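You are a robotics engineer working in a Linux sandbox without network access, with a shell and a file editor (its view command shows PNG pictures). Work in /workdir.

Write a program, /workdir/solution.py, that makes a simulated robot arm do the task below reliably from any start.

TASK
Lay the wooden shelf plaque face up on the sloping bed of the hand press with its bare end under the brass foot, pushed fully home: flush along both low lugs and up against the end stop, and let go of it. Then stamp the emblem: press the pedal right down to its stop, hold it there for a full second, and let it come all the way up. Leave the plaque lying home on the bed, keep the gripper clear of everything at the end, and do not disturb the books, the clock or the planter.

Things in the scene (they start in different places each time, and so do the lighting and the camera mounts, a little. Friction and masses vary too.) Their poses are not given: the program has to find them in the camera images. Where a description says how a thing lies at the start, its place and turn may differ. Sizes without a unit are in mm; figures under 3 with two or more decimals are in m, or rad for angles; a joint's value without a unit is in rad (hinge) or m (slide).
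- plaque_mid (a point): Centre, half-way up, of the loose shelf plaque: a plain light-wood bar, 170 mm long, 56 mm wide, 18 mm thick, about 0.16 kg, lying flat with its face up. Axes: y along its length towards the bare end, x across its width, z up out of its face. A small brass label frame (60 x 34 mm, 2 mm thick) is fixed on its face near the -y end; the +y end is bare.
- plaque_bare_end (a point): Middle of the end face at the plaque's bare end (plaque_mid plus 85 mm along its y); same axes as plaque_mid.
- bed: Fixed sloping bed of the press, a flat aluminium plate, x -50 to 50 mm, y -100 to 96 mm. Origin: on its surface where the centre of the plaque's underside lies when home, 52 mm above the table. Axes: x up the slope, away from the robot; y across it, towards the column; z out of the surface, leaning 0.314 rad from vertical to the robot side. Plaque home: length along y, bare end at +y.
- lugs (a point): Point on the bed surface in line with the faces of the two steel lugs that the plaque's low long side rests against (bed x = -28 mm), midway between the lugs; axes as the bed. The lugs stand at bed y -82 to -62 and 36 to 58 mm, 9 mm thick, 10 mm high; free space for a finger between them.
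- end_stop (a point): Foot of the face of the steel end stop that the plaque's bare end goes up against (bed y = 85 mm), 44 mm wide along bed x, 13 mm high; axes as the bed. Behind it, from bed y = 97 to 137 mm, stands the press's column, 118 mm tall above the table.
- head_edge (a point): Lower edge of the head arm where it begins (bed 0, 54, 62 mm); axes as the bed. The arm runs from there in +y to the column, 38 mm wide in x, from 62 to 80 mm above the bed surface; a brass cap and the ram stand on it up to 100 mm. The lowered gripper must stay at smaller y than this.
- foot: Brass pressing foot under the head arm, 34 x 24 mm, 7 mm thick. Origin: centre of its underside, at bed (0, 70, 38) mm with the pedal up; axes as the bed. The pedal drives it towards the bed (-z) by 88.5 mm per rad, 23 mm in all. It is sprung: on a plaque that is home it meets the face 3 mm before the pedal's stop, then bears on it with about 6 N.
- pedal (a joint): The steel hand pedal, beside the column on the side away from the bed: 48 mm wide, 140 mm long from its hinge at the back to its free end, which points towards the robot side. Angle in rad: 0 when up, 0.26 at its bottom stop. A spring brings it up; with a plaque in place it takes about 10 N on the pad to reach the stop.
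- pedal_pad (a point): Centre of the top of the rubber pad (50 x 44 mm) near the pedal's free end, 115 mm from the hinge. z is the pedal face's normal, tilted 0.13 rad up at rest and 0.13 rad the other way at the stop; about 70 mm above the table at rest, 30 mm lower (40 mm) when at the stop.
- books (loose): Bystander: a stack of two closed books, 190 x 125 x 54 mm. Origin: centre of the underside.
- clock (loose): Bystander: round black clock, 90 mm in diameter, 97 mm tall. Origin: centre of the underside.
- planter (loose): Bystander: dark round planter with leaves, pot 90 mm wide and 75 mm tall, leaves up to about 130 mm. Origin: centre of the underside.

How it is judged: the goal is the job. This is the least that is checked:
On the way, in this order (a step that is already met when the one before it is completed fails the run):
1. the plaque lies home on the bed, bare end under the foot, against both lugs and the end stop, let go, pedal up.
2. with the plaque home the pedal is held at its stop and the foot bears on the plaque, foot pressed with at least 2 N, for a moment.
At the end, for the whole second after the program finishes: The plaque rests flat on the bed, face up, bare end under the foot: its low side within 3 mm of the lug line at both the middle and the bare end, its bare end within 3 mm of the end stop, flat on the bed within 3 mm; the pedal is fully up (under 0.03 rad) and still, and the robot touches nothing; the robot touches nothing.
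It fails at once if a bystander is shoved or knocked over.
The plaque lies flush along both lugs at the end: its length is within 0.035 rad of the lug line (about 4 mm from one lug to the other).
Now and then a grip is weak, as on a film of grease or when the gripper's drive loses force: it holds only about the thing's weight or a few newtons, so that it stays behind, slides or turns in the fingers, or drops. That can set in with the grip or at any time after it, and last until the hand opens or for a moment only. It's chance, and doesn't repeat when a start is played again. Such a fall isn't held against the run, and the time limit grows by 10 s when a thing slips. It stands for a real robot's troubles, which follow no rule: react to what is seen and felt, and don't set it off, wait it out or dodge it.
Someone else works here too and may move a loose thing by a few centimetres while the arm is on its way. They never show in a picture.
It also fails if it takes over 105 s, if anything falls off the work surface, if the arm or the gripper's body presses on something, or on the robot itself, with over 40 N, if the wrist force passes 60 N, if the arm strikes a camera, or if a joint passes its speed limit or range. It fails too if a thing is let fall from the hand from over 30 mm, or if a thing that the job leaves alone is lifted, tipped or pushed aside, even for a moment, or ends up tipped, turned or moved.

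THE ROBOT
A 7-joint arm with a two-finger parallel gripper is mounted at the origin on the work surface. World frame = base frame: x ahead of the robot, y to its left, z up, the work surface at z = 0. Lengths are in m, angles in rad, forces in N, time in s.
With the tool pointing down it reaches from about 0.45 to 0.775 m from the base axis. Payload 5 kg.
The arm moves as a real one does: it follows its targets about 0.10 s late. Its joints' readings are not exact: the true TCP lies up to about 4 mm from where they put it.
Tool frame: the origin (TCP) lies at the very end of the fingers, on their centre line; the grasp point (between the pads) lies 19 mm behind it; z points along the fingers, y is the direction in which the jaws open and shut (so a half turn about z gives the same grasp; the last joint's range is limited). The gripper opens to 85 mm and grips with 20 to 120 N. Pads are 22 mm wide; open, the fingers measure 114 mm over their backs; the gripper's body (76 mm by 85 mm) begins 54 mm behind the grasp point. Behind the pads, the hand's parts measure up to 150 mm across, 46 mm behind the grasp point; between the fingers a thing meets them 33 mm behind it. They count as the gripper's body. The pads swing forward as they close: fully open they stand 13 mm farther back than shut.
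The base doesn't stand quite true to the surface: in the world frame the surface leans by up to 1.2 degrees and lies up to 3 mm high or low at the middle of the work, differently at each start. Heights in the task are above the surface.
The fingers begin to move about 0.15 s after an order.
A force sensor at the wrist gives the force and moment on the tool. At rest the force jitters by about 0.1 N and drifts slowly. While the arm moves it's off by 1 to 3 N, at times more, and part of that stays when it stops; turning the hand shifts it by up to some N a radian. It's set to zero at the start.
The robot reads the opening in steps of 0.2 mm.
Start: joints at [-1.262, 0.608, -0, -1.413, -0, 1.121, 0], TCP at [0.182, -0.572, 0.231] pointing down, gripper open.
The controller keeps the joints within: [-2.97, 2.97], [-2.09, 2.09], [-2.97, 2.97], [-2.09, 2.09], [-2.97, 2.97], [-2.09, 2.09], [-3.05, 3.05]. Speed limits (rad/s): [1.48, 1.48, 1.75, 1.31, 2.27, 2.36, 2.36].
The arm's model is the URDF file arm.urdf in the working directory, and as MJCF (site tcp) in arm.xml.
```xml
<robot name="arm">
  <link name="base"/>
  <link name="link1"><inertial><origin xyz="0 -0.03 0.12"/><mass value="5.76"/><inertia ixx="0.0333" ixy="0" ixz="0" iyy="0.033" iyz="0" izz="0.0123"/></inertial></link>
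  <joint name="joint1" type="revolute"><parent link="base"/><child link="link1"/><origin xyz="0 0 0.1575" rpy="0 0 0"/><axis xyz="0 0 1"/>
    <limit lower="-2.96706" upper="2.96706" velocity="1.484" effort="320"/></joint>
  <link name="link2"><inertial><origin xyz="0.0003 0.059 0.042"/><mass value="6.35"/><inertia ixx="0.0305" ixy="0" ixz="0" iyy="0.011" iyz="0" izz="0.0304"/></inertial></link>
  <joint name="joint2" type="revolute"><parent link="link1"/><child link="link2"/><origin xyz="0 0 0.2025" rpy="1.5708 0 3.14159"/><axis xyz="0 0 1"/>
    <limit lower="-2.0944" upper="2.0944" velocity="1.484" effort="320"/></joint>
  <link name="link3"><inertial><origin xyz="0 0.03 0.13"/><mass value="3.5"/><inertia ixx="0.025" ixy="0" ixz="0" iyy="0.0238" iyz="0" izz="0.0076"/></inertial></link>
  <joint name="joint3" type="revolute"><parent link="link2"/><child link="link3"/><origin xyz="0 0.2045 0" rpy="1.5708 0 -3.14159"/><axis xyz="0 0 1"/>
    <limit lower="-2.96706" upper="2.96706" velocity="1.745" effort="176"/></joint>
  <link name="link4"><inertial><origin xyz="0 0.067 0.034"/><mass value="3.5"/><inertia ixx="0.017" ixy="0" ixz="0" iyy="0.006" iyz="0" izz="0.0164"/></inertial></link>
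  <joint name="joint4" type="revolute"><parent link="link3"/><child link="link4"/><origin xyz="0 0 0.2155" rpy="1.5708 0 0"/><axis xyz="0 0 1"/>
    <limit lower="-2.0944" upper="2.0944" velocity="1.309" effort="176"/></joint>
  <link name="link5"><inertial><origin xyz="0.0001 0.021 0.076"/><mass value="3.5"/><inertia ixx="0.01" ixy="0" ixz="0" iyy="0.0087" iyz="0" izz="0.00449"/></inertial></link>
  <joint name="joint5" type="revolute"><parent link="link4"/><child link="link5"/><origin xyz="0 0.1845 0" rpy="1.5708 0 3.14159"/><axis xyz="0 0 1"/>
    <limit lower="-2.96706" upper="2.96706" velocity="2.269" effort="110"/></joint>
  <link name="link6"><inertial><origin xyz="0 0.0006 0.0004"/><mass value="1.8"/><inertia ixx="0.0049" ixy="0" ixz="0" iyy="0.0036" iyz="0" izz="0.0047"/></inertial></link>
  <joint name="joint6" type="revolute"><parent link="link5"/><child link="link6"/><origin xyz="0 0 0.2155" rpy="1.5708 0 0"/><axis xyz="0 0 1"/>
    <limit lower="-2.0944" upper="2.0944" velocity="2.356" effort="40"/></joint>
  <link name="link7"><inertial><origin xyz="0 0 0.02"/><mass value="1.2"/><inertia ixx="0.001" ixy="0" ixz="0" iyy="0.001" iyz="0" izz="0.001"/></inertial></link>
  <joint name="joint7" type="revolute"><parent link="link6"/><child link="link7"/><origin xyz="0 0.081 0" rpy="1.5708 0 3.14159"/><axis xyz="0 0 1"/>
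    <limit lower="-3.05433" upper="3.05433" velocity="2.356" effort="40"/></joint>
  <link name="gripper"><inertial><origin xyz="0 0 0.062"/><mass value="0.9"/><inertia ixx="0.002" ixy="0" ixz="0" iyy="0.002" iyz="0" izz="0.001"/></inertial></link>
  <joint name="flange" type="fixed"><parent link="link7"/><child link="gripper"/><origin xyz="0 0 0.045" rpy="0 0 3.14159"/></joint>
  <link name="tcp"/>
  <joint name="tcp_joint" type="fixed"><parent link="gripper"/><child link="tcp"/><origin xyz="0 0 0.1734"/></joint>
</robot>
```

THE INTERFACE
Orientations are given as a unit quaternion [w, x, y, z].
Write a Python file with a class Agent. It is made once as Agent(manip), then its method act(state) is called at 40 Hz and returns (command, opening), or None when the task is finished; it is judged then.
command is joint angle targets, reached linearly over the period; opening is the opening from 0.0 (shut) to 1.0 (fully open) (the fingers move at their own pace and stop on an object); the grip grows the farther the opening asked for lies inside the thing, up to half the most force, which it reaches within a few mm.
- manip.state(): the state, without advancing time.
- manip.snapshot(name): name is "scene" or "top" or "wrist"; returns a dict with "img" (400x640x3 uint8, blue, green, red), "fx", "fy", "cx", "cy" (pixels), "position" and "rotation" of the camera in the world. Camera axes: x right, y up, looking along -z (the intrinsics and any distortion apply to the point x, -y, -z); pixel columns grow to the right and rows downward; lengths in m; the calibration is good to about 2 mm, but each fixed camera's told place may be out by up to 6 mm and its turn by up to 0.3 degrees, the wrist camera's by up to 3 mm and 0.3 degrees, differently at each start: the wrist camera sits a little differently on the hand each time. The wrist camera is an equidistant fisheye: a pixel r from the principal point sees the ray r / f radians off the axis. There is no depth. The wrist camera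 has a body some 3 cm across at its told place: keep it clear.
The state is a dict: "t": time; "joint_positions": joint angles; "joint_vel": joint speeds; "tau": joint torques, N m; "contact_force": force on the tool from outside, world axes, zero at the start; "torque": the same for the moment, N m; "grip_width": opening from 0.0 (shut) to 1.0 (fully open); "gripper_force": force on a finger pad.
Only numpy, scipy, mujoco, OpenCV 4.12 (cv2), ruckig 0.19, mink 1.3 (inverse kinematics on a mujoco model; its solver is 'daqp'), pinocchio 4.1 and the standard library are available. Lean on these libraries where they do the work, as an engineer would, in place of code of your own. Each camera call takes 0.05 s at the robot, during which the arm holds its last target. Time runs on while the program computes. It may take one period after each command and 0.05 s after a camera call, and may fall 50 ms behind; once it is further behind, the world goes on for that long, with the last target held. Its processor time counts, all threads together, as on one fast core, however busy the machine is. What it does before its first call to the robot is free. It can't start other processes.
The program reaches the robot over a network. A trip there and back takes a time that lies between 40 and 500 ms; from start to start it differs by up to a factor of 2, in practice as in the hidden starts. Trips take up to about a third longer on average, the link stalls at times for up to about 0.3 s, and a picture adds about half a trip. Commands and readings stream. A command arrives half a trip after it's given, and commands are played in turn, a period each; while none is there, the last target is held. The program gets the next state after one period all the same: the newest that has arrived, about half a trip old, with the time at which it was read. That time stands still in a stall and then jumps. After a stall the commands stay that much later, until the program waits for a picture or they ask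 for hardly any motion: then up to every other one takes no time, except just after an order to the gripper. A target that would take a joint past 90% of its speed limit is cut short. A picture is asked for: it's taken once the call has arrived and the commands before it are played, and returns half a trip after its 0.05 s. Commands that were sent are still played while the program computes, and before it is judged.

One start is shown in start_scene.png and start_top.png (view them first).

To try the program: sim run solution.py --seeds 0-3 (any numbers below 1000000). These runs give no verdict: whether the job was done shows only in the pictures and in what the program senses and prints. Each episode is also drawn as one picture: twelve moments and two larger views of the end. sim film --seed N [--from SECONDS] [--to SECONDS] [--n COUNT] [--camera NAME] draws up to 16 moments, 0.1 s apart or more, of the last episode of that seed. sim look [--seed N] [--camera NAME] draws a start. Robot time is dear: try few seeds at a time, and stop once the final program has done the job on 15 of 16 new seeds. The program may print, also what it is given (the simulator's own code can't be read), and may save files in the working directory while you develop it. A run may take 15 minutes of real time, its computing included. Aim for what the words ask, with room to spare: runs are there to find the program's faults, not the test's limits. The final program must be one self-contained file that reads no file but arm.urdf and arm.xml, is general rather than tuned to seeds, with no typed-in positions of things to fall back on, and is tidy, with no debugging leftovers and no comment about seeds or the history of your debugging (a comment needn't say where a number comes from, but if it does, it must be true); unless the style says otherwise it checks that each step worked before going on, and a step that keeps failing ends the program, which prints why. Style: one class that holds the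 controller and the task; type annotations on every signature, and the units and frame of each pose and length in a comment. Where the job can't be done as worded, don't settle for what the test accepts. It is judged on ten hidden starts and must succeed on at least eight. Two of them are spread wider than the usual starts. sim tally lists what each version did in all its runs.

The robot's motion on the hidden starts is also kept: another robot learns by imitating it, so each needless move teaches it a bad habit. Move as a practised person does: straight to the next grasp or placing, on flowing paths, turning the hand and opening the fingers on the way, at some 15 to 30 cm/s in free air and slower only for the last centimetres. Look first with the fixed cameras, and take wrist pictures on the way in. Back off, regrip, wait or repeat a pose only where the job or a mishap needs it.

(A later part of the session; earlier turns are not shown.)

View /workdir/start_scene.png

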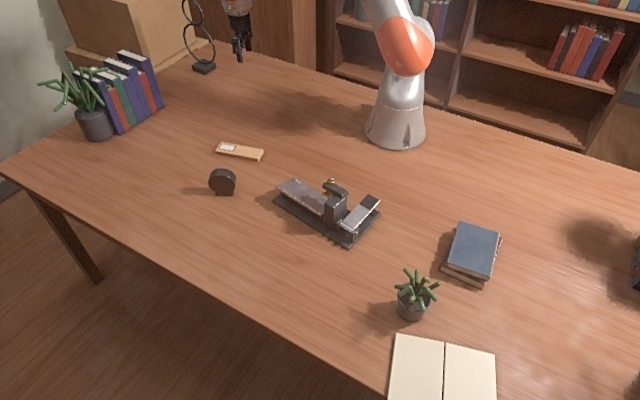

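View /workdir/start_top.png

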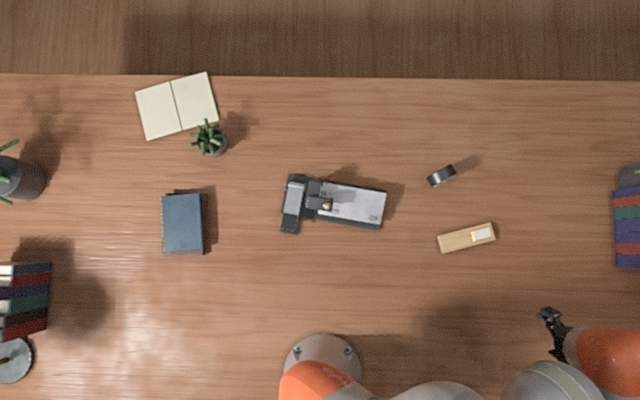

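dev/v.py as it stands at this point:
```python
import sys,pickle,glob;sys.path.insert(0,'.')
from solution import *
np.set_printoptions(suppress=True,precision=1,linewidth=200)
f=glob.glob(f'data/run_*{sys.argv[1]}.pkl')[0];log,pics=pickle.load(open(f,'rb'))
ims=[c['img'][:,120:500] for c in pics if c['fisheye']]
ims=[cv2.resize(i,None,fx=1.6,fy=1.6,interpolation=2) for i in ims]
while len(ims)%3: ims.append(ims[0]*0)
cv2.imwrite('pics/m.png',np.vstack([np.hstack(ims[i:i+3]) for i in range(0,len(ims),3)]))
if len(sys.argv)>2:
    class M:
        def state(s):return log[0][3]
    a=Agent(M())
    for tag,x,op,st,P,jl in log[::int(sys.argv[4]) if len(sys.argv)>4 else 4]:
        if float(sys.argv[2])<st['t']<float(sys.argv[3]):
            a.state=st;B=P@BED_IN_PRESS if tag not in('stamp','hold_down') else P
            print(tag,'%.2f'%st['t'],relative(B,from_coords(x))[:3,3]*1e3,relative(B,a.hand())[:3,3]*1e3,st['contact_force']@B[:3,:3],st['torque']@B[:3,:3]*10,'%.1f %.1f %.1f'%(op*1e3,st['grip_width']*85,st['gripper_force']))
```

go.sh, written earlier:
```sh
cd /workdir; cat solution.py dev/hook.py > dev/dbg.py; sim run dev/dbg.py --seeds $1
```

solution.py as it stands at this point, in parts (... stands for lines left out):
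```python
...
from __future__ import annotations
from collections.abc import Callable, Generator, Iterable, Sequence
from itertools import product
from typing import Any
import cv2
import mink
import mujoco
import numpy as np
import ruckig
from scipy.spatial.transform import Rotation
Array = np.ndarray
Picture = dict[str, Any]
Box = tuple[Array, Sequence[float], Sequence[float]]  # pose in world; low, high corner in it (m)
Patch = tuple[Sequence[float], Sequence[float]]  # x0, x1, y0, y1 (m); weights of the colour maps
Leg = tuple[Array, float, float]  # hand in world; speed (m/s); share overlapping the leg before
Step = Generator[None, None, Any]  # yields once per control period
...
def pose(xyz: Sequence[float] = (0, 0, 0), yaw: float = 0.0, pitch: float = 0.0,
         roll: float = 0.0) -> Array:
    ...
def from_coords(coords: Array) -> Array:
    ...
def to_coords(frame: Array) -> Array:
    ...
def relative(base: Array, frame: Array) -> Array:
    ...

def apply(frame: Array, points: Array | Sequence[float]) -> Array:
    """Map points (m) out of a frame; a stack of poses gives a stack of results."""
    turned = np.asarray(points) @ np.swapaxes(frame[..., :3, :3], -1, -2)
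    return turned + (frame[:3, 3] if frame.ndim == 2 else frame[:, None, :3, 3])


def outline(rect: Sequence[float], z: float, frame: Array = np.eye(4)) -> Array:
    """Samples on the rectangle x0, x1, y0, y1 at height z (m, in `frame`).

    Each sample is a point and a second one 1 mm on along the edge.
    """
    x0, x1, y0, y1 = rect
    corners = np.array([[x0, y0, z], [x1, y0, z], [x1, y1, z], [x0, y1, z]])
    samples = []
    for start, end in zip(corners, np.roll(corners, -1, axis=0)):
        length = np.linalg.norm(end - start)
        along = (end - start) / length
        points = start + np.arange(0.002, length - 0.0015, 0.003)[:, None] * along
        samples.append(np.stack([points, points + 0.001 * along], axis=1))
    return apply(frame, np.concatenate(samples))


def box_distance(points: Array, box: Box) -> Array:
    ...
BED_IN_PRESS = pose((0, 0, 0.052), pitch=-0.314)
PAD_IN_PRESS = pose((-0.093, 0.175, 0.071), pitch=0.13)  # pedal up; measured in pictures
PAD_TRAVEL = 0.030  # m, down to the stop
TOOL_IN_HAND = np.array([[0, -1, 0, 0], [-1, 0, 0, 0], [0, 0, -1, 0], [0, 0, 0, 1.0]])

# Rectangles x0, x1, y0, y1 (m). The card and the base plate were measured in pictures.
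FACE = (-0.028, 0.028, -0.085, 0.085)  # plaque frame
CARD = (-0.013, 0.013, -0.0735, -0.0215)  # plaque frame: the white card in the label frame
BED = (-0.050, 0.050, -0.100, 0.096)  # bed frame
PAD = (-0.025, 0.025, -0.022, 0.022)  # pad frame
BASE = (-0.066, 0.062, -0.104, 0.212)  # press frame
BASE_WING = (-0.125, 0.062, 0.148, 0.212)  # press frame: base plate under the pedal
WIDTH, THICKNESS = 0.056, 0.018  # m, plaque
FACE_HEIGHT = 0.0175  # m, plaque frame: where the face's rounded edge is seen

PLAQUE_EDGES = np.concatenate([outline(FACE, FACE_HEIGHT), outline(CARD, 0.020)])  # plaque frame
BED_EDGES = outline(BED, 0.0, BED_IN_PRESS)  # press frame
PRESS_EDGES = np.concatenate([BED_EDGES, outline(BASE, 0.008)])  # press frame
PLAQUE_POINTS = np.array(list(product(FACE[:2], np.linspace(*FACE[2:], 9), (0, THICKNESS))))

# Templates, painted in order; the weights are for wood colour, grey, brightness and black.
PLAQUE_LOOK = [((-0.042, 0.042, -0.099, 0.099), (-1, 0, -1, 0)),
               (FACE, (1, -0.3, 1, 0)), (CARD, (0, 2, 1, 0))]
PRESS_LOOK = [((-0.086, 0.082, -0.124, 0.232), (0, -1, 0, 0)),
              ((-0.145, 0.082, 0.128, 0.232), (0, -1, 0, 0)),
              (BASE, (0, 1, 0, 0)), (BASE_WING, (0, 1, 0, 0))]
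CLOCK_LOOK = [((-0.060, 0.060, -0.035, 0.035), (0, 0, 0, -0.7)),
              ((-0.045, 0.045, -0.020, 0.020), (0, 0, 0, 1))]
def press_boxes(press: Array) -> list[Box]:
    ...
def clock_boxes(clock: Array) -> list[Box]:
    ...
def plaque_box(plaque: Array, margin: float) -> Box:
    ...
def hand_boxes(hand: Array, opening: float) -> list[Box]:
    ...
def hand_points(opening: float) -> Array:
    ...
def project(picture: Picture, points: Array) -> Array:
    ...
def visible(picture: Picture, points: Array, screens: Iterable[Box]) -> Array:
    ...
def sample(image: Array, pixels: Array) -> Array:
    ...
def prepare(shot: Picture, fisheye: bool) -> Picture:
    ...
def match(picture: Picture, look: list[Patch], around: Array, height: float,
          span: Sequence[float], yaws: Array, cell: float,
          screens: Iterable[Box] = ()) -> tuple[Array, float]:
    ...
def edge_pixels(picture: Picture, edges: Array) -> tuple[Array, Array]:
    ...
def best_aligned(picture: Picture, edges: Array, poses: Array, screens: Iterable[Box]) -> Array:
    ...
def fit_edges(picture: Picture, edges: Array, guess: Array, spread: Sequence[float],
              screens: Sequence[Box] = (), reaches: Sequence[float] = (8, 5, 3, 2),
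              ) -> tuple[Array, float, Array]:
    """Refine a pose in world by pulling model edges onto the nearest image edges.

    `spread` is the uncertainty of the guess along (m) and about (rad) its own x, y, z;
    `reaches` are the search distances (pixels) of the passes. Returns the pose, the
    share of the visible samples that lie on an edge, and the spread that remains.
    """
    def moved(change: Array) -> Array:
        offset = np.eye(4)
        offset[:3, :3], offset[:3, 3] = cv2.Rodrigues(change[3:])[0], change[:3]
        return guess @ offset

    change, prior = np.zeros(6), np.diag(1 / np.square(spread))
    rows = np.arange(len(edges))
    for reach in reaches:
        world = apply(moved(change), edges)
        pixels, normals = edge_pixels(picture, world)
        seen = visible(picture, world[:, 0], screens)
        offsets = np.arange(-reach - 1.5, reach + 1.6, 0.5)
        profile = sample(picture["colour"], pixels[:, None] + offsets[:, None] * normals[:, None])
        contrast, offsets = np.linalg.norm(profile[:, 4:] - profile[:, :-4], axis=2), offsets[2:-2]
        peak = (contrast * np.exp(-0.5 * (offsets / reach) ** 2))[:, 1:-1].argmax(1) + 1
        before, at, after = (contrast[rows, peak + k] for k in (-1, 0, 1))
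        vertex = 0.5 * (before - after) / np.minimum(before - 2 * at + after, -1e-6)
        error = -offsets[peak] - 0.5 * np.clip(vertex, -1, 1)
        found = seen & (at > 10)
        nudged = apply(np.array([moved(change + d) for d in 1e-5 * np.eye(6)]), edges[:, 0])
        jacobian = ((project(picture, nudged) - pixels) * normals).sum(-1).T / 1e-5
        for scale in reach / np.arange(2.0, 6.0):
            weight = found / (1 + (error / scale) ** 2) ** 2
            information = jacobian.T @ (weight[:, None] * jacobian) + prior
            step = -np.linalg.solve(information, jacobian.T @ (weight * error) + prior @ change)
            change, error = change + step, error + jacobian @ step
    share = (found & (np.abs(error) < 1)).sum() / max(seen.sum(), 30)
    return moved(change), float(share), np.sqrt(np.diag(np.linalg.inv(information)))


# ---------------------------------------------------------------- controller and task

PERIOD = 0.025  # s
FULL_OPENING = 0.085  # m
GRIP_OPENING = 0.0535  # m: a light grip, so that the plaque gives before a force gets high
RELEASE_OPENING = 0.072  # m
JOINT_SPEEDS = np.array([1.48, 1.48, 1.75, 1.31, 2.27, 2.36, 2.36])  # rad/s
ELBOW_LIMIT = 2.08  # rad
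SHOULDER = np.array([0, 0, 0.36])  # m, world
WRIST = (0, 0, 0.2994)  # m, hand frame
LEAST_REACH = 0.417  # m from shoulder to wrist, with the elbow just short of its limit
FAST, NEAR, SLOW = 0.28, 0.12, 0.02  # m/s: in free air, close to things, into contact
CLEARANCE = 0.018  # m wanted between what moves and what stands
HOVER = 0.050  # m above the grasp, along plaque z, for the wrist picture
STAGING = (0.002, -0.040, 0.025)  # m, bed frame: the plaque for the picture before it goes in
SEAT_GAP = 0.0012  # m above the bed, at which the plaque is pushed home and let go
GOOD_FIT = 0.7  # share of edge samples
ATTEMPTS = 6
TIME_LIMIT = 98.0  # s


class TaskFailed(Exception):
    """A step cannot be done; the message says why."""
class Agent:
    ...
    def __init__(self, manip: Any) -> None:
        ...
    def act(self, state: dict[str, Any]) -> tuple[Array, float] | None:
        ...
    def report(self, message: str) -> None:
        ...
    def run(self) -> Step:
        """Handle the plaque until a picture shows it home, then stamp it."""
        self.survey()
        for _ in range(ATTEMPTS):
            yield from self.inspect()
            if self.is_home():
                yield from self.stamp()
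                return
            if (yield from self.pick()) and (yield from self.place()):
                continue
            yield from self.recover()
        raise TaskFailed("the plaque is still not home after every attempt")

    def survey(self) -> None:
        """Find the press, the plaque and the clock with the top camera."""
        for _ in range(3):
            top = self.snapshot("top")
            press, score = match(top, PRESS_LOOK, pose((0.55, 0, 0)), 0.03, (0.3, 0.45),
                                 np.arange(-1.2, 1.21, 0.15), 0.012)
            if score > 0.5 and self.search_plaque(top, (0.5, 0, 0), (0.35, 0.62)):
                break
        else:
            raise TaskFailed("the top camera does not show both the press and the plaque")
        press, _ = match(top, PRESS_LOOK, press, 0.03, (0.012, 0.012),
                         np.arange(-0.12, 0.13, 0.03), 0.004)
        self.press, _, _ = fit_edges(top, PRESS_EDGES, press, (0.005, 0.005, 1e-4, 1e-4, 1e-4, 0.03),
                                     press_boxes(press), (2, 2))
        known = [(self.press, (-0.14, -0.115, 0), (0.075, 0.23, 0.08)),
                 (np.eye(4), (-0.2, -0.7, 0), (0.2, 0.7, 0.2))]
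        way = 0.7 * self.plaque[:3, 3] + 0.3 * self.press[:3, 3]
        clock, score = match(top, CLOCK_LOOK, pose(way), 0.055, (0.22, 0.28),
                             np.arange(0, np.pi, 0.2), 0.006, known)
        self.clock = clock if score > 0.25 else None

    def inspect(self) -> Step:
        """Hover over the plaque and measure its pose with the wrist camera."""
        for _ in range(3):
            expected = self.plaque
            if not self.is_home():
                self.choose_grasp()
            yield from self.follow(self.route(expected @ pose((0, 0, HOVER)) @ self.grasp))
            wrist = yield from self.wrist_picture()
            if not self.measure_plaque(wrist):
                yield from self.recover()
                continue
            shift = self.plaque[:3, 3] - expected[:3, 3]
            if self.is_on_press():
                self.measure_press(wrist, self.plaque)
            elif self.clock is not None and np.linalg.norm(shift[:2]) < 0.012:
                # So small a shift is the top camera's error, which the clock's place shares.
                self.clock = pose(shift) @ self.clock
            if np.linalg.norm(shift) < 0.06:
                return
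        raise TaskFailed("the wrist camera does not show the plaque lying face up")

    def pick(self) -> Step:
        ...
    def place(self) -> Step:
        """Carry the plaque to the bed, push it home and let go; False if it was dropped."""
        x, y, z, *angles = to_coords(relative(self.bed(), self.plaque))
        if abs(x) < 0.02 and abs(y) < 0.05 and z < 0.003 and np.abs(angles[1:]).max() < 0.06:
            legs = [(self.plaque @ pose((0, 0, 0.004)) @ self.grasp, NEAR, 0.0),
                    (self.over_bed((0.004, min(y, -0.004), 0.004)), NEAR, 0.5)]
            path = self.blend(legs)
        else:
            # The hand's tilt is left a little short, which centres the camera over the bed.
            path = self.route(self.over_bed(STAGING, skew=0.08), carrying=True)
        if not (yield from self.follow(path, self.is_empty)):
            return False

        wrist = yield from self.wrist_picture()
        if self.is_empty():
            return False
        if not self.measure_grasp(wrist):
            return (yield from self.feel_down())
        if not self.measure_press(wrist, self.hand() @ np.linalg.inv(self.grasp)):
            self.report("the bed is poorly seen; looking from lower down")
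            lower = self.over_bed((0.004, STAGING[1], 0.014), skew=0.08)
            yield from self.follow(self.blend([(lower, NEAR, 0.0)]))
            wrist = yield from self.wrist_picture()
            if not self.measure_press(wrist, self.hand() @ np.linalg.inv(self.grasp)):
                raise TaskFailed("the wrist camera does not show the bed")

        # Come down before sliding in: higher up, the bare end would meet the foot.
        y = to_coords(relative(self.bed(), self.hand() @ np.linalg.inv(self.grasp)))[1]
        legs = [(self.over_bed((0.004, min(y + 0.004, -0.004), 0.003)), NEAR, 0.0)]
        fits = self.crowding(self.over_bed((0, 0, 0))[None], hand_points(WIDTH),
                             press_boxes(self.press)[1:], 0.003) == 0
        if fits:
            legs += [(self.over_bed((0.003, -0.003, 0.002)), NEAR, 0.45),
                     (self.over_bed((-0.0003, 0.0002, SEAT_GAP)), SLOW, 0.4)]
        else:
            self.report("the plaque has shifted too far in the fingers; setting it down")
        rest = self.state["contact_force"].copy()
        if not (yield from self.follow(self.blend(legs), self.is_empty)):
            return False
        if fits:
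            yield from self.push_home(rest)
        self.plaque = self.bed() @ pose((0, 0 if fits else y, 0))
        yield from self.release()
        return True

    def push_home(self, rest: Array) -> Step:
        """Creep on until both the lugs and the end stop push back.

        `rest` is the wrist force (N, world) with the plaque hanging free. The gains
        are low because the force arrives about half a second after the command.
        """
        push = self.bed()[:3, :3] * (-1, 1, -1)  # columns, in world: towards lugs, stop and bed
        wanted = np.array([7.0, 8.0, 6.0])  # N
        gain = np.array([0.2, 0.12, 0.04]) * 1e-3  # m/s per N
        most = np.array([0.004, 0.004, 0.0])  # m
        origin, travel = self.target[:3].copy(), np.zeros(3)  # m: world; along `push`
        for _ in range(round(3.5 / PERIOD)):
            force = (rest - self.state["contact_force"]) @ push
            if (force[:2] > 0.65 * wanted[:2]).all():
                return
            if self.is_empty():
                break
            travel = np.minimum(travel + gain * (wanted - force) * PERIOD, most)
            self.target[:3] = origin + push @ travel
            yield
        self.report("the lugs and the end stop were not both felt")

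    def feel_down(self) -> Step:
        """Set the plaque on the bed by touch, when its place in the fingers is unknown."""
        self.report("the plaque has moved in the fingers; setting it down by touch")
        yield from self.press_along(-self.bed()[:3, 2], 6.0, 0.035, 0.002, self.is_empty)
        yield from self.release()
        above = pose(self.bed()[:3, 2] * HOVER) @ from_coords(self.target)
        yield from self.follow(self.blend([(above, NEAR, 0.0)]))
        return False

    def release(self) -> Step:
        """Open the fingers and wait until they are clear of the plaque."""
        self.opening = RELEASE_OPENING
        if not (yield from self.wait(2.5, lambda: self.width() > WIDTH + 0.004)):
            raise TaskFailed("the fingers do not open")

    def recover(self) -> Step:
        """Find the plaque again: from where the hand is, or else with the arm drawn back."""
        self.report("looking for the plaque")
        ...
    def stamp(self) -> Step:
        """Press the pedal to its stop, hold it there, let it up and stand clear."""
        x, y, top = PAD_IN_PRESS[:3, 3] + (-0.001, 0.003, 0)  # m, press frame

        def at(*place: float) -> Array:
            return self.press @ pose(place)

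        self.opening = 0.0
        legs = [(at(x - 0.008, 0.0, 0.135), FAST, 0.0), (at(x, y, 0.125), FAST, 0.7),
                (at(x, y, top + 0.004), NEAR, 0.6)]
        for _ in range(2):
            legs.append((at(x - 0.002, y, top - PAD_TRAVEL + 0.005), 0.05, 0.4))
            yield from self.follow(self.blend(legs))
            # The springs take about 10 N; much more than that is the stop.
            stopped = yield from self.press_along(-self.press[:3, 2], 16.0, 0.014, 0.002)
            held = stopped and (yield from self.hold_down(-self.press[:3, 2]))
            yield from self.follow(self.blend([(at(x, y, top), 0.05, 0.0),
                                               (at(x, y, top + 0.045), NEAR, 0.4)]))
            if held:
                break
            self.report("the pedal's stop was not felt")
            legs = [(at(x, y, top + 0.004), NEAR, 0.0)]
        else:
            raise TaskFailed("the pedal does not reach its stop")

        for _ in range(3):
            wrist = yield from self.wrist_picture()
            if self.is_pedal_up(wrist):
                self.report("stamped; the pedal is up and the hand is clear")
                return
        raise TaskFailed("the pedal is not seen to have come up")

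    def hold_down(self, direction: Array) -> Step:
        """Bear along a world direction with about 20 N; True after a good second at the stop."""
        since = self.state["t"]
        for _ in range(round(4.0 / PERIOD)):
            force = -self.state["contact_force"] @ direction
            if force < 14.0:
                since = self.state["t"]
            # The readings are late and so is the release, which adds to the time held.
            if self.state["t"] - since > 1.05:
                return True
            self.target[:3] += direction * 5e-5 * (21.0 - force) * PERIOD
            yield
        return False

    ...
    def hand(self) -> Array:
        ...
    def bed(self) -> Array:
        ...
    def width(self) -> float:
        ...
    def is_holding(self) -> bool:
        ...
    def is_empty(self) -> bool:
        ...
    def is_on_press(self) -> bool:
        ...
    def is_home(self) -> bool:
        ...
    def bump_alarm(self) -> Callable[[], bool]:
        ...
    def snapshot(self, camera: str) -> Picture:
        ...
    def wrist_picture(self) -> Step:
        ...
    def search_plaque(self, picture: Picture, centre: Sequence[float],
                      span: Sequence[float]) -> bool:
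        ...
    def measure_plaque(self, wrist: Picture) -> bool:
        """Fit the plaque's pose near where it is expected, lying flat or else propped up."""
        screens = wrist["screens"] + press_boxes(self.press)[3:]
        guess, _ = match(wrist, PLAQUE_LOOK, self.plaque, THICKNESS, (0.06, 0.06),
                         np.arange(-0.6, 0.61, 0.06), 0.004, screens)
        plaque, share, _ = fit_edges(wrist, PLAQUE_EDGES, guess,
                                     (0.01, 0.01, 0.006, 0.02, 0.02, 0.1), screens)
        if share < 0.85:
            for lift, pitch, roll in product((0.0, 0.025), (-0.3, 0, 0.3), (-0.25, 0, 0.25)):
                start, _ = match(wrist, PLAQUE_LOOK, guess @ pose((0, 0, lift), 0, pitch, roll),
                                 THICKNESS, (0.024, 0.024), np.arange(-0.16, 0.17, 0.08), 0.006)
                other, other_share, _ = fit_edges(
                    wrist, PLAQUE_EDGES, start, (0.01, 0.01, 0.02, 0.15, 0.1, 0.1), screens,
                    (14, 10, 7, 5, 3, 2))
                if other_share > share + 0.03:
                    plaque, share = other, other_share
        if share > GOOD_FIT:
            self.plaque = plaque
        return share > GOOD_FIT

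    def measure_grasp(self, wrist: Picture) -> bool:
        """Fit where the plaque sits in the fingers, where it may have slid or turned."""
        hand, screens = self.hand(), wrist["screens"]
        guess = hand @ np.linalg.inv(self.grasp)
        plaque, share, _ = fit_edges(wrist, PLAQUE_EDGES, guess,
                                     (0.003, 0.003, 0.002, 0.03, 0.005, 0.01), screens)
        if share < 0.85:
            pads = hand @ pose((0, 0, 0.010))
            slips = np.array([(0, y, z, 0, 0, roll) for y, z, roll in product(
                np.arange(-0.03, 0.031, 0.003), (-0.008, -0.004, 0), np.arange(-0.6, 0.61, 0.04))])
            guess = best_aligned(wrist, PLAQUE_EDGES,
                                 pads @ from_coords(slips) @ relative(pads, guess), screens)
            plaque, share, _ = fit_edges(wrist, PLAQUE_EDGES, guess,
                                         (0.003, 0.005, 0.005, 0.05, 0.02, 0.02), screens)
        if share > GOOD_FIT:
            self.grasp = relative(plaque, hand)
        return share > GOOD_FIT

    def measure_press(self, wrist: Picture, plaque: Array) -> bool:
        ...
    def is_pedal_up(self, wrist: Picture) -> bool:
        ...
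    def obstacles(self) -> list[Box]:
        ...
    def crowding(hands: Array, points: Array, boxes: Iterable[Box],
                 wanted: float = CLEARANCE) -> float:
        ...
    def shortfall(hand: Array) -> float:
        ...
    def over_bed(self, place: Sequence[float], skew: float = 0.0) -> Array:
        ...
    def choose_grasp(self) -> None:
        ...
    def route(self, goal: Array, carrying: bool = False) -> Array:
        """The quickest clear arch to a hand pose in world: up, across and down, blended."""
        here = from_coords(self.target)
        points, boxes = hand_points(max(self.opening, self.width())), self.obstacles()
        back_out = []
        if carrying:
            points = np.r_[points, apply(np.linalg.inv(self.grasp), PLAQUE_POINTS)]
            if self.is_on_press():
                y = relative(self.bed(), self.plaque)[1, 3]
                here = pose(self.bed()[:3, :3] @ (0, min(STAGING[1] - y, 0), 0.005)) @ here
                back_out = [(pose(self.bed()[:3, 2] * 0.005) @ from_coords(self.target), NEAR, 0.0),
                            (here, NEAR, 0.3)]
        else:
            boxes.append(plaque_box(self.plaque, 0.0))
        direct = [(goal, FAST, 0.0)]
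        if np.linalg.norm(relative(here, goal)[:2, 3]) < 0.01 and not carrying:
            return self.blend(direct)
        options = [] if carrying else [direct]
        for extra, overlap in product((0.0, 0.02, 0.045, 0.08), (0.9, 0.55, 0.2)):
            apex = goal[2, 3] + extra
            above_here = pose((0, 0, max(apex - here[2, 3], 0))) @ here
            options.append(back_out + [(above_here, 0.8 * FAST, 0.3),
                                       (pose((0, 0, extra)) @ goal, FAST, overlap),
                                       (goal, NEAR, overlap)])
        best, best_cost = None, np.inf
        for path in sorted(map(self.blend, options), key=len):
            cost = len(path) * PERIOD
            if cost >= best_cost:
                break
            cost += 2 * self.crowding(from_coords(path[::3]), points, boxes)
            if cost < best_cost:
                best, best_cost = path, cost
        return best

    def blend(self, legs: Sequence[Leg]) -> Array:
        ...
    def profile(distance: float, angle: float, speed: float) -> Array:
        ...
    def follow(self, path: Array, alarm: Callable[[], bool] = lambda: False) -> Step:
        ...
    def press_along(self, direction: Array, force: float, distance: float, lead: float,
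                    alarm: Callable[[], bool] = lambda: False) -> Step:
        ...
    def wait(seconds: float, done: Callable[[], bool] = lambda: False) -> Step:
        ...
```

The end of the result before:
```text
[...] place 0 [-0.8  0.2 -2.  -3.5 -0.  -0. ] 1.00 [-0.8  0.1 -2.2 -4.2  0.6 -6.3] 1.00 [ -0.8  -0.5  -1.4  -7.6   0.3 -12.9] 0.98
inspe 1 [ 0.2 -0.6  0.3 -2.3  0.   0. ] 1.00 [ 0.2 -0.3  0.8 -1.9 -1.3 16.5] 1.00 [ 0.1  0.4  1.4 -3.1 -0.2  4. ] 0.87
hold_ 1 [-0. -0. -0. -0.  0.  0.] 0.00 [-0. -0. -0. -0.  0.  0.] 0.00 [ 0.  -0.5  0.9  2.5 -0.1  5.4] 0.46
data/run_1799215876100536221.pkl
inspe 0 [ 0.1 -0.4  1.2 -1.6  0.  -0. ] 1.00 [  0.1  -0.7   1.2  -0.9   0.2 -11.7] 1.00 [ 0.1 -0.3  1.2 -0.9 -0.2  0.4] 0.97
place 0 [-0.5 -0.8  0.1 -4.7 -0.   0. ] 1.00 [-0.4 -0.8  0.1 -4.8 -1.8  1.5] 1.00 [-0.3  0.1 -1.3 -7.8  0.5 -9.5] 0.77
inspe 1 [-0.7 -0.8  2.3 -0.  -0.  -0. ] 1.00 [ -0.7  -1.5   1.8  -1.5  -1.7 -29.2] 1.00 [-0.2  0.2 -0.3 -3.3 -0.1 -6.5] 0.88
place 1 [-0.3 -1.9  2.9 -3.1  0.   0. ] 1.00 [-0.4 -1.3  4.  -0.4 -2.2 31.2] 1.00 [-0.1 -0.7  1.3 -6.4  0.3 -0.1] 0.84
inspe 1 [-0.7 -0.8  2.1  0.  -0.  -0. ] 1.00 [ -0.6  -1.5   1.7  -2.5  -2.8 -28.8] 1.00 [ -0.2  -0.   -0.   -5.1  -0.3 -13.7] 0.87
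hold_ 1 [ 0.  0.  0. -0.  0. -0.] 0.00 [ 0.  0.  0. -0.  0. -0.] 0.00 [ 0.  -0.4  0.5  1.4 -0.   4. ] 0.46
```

```bash
cd /workdir; python - <<'E'
s=open('solution.py').read()
def rep(a,b,n=1):
    global s
    assert s.count(a)>=1,a
    s=s.replace(a,b)
def between(a,b,new):
    global s
    i=s.index(a);j=s.index(b,i);s=s[:i]+new+s[j:]
rep('-0.0735, -0.0215','-0.074, -0.022')
rep('''FACE_HEIGHT = 0.0175  # m, plaque frame: where the face's rounded edge is seen

PLAQUE_EDGES = np.concatenate([outline(FACE, FACE_HEIGHT), outline(CARD, 0.020)])  # plaque frame
''','''
# The face's rounded edge shows a little inside its true size, and moves with the light;
# the card's edge is sharp, so it is sampled more densely.
PLAQUE_EDGES = np.concatenate([outline(FACE - 0.0002 * np.sign(FACE), 0.0175),
                               outline(CARD, 0.020, spacing=0.002)])  # plaque frame
''')
rep('frame: Array = np.eye(4)) -> Array:','frame: Array = np.eye(4),\n            spacing: float = 0.003) -> Array:')
rep('length - 0.0015, 0.003)','length - 0.0015, spacing)')
rep('np.abs(error) < 1)','np.abs(error) < 1.5)')
rep('for scale in reach / np.arange(2.0, 6.0):','for scale in np.maximum(reach / np.arange(2.0, 6.0), 1.5):')
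rep('GRIP_OPENING = 0.0535','GRIP_OPENING = 0.0548')
rep('SEAT_GAP = 0.0012  # m above the bed, at which the plaque is pushed home and let go\n','ENTRY = (0.003, -0.003, 0.003)  # m, bed frame: the plaque where touch takes over from sight\n')
rep('FAST, NEAR, SLOW = 0.28, 0.12, 0.02  # m/s: in free air, close to things, into contact','FAST, NEAR = 0.28, 0.12  # m/s: in free air, close to things')
rep('''            legs += [(self.over_bed((0.003, -0.003, 0.002)), NEAR, 0.45),
                     (self.over_bed((-0.0003, 0.0002, SEAT_GAP)), SLOW, 0.4)]
''','''            legs.append((self.over_bed(ENTRY), NEAR, 0.45))
''')
rep('min(y + 0.004, -0.004), 0.003)','min(y + 0.004, -0.004), 0.004)')
between('    def push_home','    def feel_down','''    def push_home(self, rest: Array) -> Step:
        """From the entry pose, creep on until the lugs, the end stop and the bed push back.

        `rest` is the wrist force (N, world) with the plaque hanging free. The force is
        read about half a second after the command and the bed is stiff, so all is slow.
        """
        push = self.bed()[:3, :3] * (-1, 1, -1)  # columns, in world: towards lugs, stop and bed
        expected = np.abs(ENTRY)  # m along `push`, to where the picture puts the contacts
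        most = expected + (0.003, 0.0025, 0.0005)  # m
        wanted = np.array([7.0, 8.0])  # N on the lugs and the stop
        gain = np.array([0.2e-3, 0.12e-3])  # m/s per N
        origin, travel = self.target[:3].copy(), np.zeros(3)  # m: world; along `push`
        clock, landed = self.state["t"], False
        for _ in range(round(5.0 / PERIOD)):
            force = (rest - self.state["contact_force"]) @ push
            if force[2] > 6.0 and not landed:
                landed = True
                most[2] = (self.hand()[:3, 3] - origin) @ push[:, 2]
            felt = force[:2] > 0.6 * wanted + 0.3 * max(force[2], 0.0)
            down = force[2] < 10.0 and (landed or travel[2] > expected[2] - 0.0005)
            if self.is_empty() or (down and (felt | (travel[:2] >= most[:2])).all()):
                break
            speed = np.r_[gain * (wanted - force[:2]), -0.001 if force[2] > 8.0 else 0.0014]
            speed[:2] += np.clip(8 * (expected - travel)[:2], 0, 0.005) * ~felt
            # No fresh reading means a stalled link: stand still rather than push on blind.
            elapsed, clock = min(self.state["t"] - clock, 2 * PERIOD), self.state["t"]
            travel = np.minimum(travel + speed * elapsed, most)
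            if landed:
                most[2] = travel[2]
            self.target[:3] = origin + push @ travel
            yield
        if not felt.all():
            self.report("the lugs and the end stop were not both felt")

''')
rep('''            shift = self.plaque[:3, 3] - expected[:3, 3]
            if self.is_on_press():
                self.measure_press(wrist, self.plaque)
            elif self.clock is not None and np.linalg.norm(shift[:2]) < 0.012:''','''            shift = self.plaque[:3, 3] - expected[:3, 3]
            if self.clock is not None and first and np.linalg.norm(shift[:2]) < 0.012:''')
rep('''            if not self.measure_plaque(wrist):''','''            if self.is_on_press():
                self.measure_press(wrist, expected)
                self.plaque = expected = self.bed() @ on_bed
            if not self.measure_plaque(wrist):''')
rep('''            expected = self.plaque
''','''            expected, on_bed = self.plaque, relative(self.bed(), self.plaque)
''')
rep('def inspect(self) -> Step:','def inspect(self, first: bool) -> Step:')
rep('''for _ in range(ATTEMPTS):
            yield from self.inspect()''','''for attempt in range(ATTEMPTS):
            yield from self.inspect(first=attempt == 0)''')
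rep('''        plaque, share, _ = fit_edges(wrist, PLAQUE_EDGES, guess,
                                     (0.01, 0.01, 0.006, 0.02, 0.02, 0.1), screens)
        if share < 0.85:''','''        height = 0.0005 if self.is_on_press() else 0.005  # m: the bed has been measured
        plaque, share, _ = fit_edges(wrist, PLAQUE_EDGES, guess,
                                     (0.01, 0.01, height, 0.006, 0.006, 0.1), screens)
        if share < 0.8:''')
rep('''(0.003, 0.003, 0.002, 0.03, 0.005, 0.01), screens)
        if share < 0.85:''','''(0.003, 0.003, 0.002, 0.006, 0.005, 0.01), screens)
        if share < 0.8:''')
between('        legs = [(at(x - 0.008','        for _ in range(3):\n            wrist = yield from self.wrist_picture()\n            if self.is_pedal','''        down = -self.press[:3, 2]
        legs = [(at(x - 0.008, 0.0, 0.135), FAST, 0.0), (at(x, y, 0.125), FAST, 0.7)]
        for _ in range(2):
            legs.append((at(x, y, top - 0.012), NEAR, 0.6))
            yield from self.lower_pedal(self.blend(legs), down)
            # The springs take about 10 N; much more than that is the stop.
            stopped = yield from self.press_along(down, 16.0, 0.014, 0.002)
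            held = stopped and (yield from self.hold_down(down))
            yield from self.follow(self.blend([(at(x, y, top), 0.05, 0.0),
                                               (at(x, y, top + 0.045), NEAR, 0.4)]))
            if held:
                break
            self.report("the pedal's stop was not felt")
            legs = []
        else:
            raise TaskFailed("the pedal does not reach its stop")

''')
rep('''    def hold_down''','''    def lower_pedal(self, approach: Array, down: Array) -> Step:
        """Play the approach onto the pad and carry on along `down` (world) to just above the stop.

        The stop lies a full travel below any height at which the fingertips were still free.
        """
        pad = (self.press @ PAD_IN_PRESS)[:3, 3] @ down  # m along `down`, as are the others
        free, touched = pad - 0.008, False

        def feel() -> None:
            nonlocal free, touched
            depth = self.hand()[:3, 3] @ down
            touched = touched or (depth > pad - 0.010 and self.state["gripper_force"] > 0.1)
            if not touched:
                free = np.clip(depth, free, pad + 0.005)

        speed = 0.0  # m/s
        for _ in self.follow(approach):
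            feel()
            yield
        for _ in range(round(2.5 / PERIOD)):
            feel()
            left = free + PAD_TRAVEL - 0.002 - self.target[:3] @ down
            if left < 0.0005 and (touched or free >= pad + 0.005):
                return
            speed = min(speed + 0.3 * PERIOD, 0.04, 8 * left)
            self.target[:3] += down * speed * PERIOD
            yield

    def hold_down''')
open('solution.py','w').write(s)
E
python dev/v.py 095113613 11.5 14 2 | cut -c1-150|sed -n '8,40p'
```

```text
stamp 11.89 [-94.2 178.   72.9] [-94.3 167.4 117.1] [-0.1  0.6  1. ] [ 1.  -0.1  0.1] 0.0 0.0 0.0
stamp 11.90 [-94.4 178.   69.3] [-94.3 168.4 116.3] [-0.3  0.9  1.4] [ 0.9 -0.1  0. ] 0.0 0.0 0.0
stamp 11.92 [-94.6 178.   66.6] [-94.2 170.1 114.6] [-0.   1.4  0.9] [ 0.9 -0.   0. ] 0.0 0.0 0.0
stamp 11.97 [-94.7 178.   64.2] [-94.1 174.1 109.1] [-0.2  1.5  1. ] [0.9 0.  0. ] 0.0 0.0 0.0
stamp 12.07 [-94.9 178.   61.7] [-94.  177.5  96.6] [-0.   0.5 -0. ] [ 0.3 -0.   0.1] 0.0 0.0 0.0
stamp 12.14 [-95.1 178.   59.3] [-94.  177.9  88.9] [-0.1 -0.1 -0.6] [ 0.  -0.   0.1] 0.0 0.0 0.0
stamp 12.18 [-95.3 178.   56.8] [-94.  178.   84.3] [ 0.5 -0.1  0. ] [ 0.  -0.1  0.1] 0.0 0.0 0.0
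stamp 12.19 [-95.4 178.   54.4] [-94.  178.   83.4] [ 0.5 -0.7  0.2] [0.  0.  0.1] 0.0 0.0 0.0
stamp 12.24 [-95.6 178.   52. ] [-94.1 178.   78.3] [ 0.6 -0.7 -0.9] [ 0.1 -0.   0.1] 0.0 0.0 0.0
stamp 12.30 [-95.8 178.   49.6] [-94.3 178.   73.1] [-0.6 -0.6  0.7] [ 0.1  1.4 -0. ] 0.0 0.0 0.4
stamp 12.35 [-95.9 178.   47.5] [-94.6 178.   69.5] [-1.2 -0.4  1.2] [0.1 2.2 0.1] 0.0 0.0 0.6
stamp 12.44 [-96.  178.   46.3] [-94.9 178.   64.4] [-1.2 -0.4  1.9] [0.2 3.4 0.1] 0.0 0.0 0.8
stamp 12.48 [-96. 178.  46.] [-95.  178.   62.4] [-1.6 -1.   2.1] [0.2 3.9 0.1] 0.0 0.0 0.9
stamp 12.53 [-96.  178.   45.8] [-95.2 178.   59.9] [-1.5 -0.6  1.7] [0.3 3.4 0.1] 0.0 0.0 1.1
stamp 12.56 [-96.  178.   45.5] [-95.2 178.   58.7] [-1.6 -0.5  2.5] [0.4 3.  0.1] 0.0 0.0 1.2
stamp 12.61 [-96.  178.   45.2] [-95.4 178.   56.3] [-1.3 -0.8  2.6] [0.5 2.6 0.1] 0.0 -0.0 1.3
stamp 12.65 [-96.  178.   44.9] [-95.5 178.   54.2] [-1.  -0.5  3.3] [0.4 1.7 0.1] 0.0 -0.0 1.4
stamp 12.70 [-96.  178.   44.6] [-95.6 178.1  51.8] [-0.1 -0.7  3.5] [0.6 0.1 0.1] 0.0 -0.0 1.5
stamp 12.78 [-96.  178.   44.3] [-95.7 178.1  48.4] [1.5 0.4 2.9] [ 0.9 -3.5  0.1] 0.0 0.0 1.6
stamp 12.83 [-96. 178.  44.] [-95.7 178.1  47.2] [1.7 0.1 5.9] [ 0.6 -4.5  0.1] 0.0 0.0 2.9
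stamp 12.89 [-96. 178.  44.] [-95.7 178.1  46.4] [ 1.3 -0.1  6.6] [ 0.3 -4.1 -0.1] 0.0 0.0 3.2
stamp 12.94 [-96. 178.  44.] [-95.6 178.1  46. ] [ 1.4 -0.5  7.1] [ 0.2 -3.8  0. ] 0.0 0.0 3.4
stamp 12.99 [-96.  178.   43.7] [-95.6 178.1  45.7] [ 1.5 -0.6  7.4] [ 0.1 -3.8  0. ] 0.0 0.0 3.5
stamp 13.03 [-96.  178.   43.5] [-95.6 178.1  45.5] [ 1.4 -0.5  7.4] [ 0.  -3.7  0.1] 0.0 0.0 3.6
stamp 13.08 [-96.  178.   43.2] [-95.6 178.1  45.2] [ 1.5 -0.5  7.7] [-0.  -3.8 -0. ] 0.0 0.0 3.7
stamp 13.12 [-96.  178.   42.9] [-95.6 178.1  44.9] [ 1.5 -0.4  8.2] [-0.  -3.9  0.1] 0.0 0.0 3.8
stamp 13.18 [-96.  178.   42.7] [-95.6 178.1  44.7] [ 1.5 -0.7  8.2] [-0.  -4.1 -0. ] 0.0 0.0 3.9
stamp 13.23 [-96.  178.   42.4] [-95.6 178.1  44.4] [ 1.4 -0.5  8.3] [-0.  -4.1  0.1] 0.0 0.0 4.0
stamp 13.28 [-96.  178.   42.4] [-95.6 178.1  44.4] [ 1.5 -0.6  8.5] [-0.2 -4.   0. ] 0.0 0.0 4.0
stamp 13.33 [-96.  178.   42.2] [-95.6 178.1  44.2] [ 1.3 -0.7  8.7] [-0.2 -3.9  0.1] 0.0 0.0 4.1
stamp 13.38 [-96. 178.  42.] [-95.6 178.1  44. ] [ 1.4 -0.8  8.8] [-0.3 -3.9  0.1] 0.0 0.0 4.2
stamp 13.43 [-96.  178.   41.8] [-95.5 178.1  43.8] [ 1.4 -0.7  9.4] [-0.3 -4.3  0.1] 0.0 0.0 4.6
stamp 13.48 [-96.  178.   41.5] [-95.5 178.1  43.5] [ 1.1 -1.  12.3] [-0.7 -3.6  0.1] 0.0 0.0 5.9
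```

```bash
cd /workdir; python - <<'E'
s=open('solution.py').read()
def rep(a,b,n=1):
    global s
    assert s.count(a)>=1,a
    s=s.replace(a,b)
rep('''            legs.append((at(x, y, top - 0.012), NEAR, 0.6))
''','''            legs += [(at(x, y, top + 0.004), NEAR, 0.6),
                     (at(x - 0.002, y, top - PAD_TRAVEL), PEDAL_SPEED, 0.45)]
''')
rep('''        speed = 0.0  # m/s
        for _ in self.follow(approach):''','''        for _ in self.follow(approach[approach[:, :3] @ down < pad + 0.010]):''')
rep('''            speed = min(speed + 0.3 * PERIOD, 0.04, 8 * left)
            self.target[:3] += down * speed * PERIOD''','''            self.target[:3] += down * min(PEDAL_SPEED, 8 * left) * PERIOD''')
rep('CLEARANCE = 0.018','PEDAL_SPEED = 0.04  # m/s\nCLEARANCE = 0.018')
rep('(at(x, y, top), 0.05, 0.0)','(at(x, y, top), PEDAL_SPEED, 0.0)')
open('solution.py','w').write(s)
E
sed -i 's/^        if s.tag==.inspect.: s.report.*$//; s/^        a=s.plaque;ok=super().measure_plaque(w);s._p(.plaque.,ok,_mm(relative(a,s.plaque)));return ok/        a=s.plaque;ok=super().measure_plaque(w);s._p("HOME" if s.is_on_press() else "plaque",ok,_mm(relative(a,s.plaque)));return ok/' dev/hook.py; bash dev/go.sh 3-6
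```

```text
seed 3: ran (21.14 s, 0.8 s of it while the program computed)
  peaks (forces smoothed over 0.04 s; joint_speed as a share of its limit): {'wrist_N': 30.78, 'joint_speed': 0.53}; upsets: ['plaque was moved 25 mm at 1.8 s']
  printed:
    /workdir/data/run_1799216080086541288.pkl
      0.3 s  press [615.02 -31.64  37.58] plaque [ 402.03 -257.79 -791.59] clock [ 255.19  132.92 2991.59]
      3.1 s  plaque True [-22.92   7.17  -5.75 -17.58  -1.18   1.39] share 1.00 sd [0.12 0.17 0.47 5.61 5.74 1.65] fits 1
      7.0 s  grasp True [-10.   0.] d [ 0.47 -0.07  1.63  5.69 -0.35 -0.88] w 55.1 f 21 share 0.92 sd [0.18 0.14 0.33 5.35 4.67 2.86] fits 1
      7.0 s  press True [ 1.53  2.61 -1.43 -9.77 -1.2   1.09] share 1.00 sd [ 0.7   0.65  0.9  10.68 11.7   5.79] fits 2
     10.3 s  pushed 2.19s F [ 5.43 -6.32 -0.99] at [-0.65  0.06  1.34 -0.59 -1.74 -0.86]
     12.2 s  press True [-0.44  0.48  1.33 -0.69 -1.31 11.95] share 1.00 sd [ 0.54  0.31  0.46  6.38 11.52  3.19] fits 1
     12.2 s  HOME True [-0.39  0.43  0.26 -0.72 -2.24 -0.78] share 1.00 sd [0.12 0.15 0.3  4.75 5.69 1.61] fits 2
     16.5 s  stop at [-94.7  177.91  35.76  -0.1    0.01  -0.11]
     19.7 s  pad True [ 2.1   2.43 -2.96 -6.27  0.01  0.17] share 1.00 sd [0.24 0.36 1.13 9.93 9.83 8.31] fits 1
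     19.7 s  stamped; the pedal is up and the hand is clear
seed 4: stopped at 9.47 s: the force at the wrist passed 60 N (9.47 s, 0.68 s of it while the program computed)
  peaks (forces smoothed over 0.04 s; joint_speed as a share of its limit): {'wrist_N': 61.6, 'joint_speed': 0.37}
  printed:
    /workdir/data/run_1799216080532823116.pkl
      0.3 s  press [ 576.82  -35.96 -218.87] plaque [ 452.01 -324.35 -291.59] clock [ 225.36   26.42 2091.59]
      3.2 s  plaque True [  8.43  -1.7    1.71 -34.93   4.1   -3.53] share 1.00 sd [0.12 0.14 0.3  3.44 5.66 1.66] fits 1
      7.1 s  grasp True [-10.   0.] d [ 0.35 -0.15 -0.07  1.62 -0.77  3.55] w 55.3 f 24 share 0.88 sd [0.17 0.14 0.35 5.42 4.67 2.84] fits 1
      7.1 s  press False [  7.78 -15.    -0.34  -2.8    0.08   0.36] share 0.73 sd [ 0.68  5.    0.73 10.33 11.94  7.65] fits 2
      7.1 s  the bed is poorly seen; looking from lower down
      8.5 s  press True [-0.12 15.37 -0.2   0.79  0.44 -0.61] share 0.93 sd [ 0.79  0.67  1.02 11.11 11.56  6.35] fits 1
seed 5: ran (21.97 s, 0.74 s of it while the program computed)
  peaks (forces smoothed over 0.04 s; joint_speed as a share of its limit): {'wrist_N': 33.13, 'joint_speed': 0.62}
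  printed:
    /workdir/data/run_1799216080386549366.pkl
      0.5 s  press [ 566.41  134.06 -123.68] plaque [  404.85  -336.47 -1041.59] clock [  122.97   192.75 -3041.59]
      3.2 s  plaque True [ 6.39 -4.02 -7.13  3.74  2.1   2.15] share 0.99 sd [0.12 0.13 0.31 3.54 5.67 1.51] fits 1
      7.8 s  grasp True [-10.   0.] d [ 1.07  0.39  1.19  5.27 -2.68 -1.79] w 55.3 f 22 share 0.92 sd [0.18 0.12 0.32 5.17 4.7  2.75] fits 1
      7.8 s  press True [ 3.41 -3.2  -0.98 -5.02 -0.23  6.23] share 1.00 sd [ 0.66  0.62  0.85 10.44 11.77  5.38] fits 2
     10.9 s  pushed 2.04s F [ 6.89 -9.88  2.14] at [-0.63 -0.34  1.57 -0.98 -0.43 -1.04]
     12.8 s  press True [-0.89  1.42  1.2   4.96  2.59 21.4 ] share 0.99 sd [ 0.54  0.31  0.43  6.5  11.59  3.76] fits 1
     12.8 s  HOME True [ 0.45  0.24 -0.54 -1.9  -2.03 -2.18] share 0.98 sd [0.12 0.16 0.33 5.15 5.72 1.74] fits 2
     17.3 s  stop at [-94.74 177.97  39.31  -0.04   0.12  -0.14]
     20.5 s  pad True [ 1.18 -0.04 -5.03  5.04  0.14 -0.03] share 0.79 sd [ 0.28  0.4   1.23  9.93  9.92 10.46] fits 1
     20.5 s  stamped; the pedal is up and the hand is clear
seed 6: ran (21.27 s, 0.81 s of it while the program computed)
  peaks (forces smoothed over 0.04 s; joint_speed as a share of its limit): {'wrist_N': 32.89, 'joint_speed': 0.47}
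  printed:
    /workdir/data/run_1799216080387455730.pkl
      0.3 s  press [612.92 -33.27 -64.44] plaque [ 561.55 -297.43 -491.59] clock [ 105.54  -37.36 2891.59]
      3.6 s  plaque True [-1.27  1.62  3.19 -2.1   3.2  -0.56] share 1.00 sd [0.11 0.11 0.28 3.49 5.66 1.45] fits 1
      7.1 s  grasp True [ 12. 150.] d [ 1.33  0.8   1.17 -2.64 -2.89  4.29] w 55.1 f 20 share 0.92 sd [0.14 0.13 0.27 4.88 4.52 2.23] fits 1
      7.1 s  press True [  1.49   2.14   3.3  -13.24   3.76   8.2 ] share 1.00 sd [ 0.56  0.55  0.64  8.73 11.49  4.28] fits 2
     10.3 s  pushed 2.03s F [ 4.98 -6.58  2.27] at [-0.74 -0.21  0.85 -0.68 -1.44 -1.17]
     12.1 s  press True [-0.71 -0.31 -0.22 -0.73  6.17 -0.82] share 1.00 sd [ 0.5   0.18  0.3   3.51 10.63  2.01] fits 1
     12.1 s  HOME True [-0.12  0.16 -0.08  1.03  1.82  3.62] share 0.96 sd [0.11 0.14 0.26 4.11 5.53 1.46] fits 2
     16.6 s  stop at [-94.78 177.97  37.53  -0.02   0.19  -0.1 ]
     19.8 s  pad True [ 3.47  3.47 -2.35  5.34  1.15 -0.04] share 1.00 sd [0.25 0.36 1.1  9.9  9.81 8.16] fits 1
     19.8 s  stamped; the pedal is up and the hand is clear
seed 3 drawn, picture: /workdir/pics/film_26_3.png
seed 4 drawn, picture: /workdir/pics/film_26_4.png
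seed 5 drawn, picture: /workdir/pics/film_26_5.png
seed 6 drawn, picture: /workdir/pics/film_26_6.png
4 run
```

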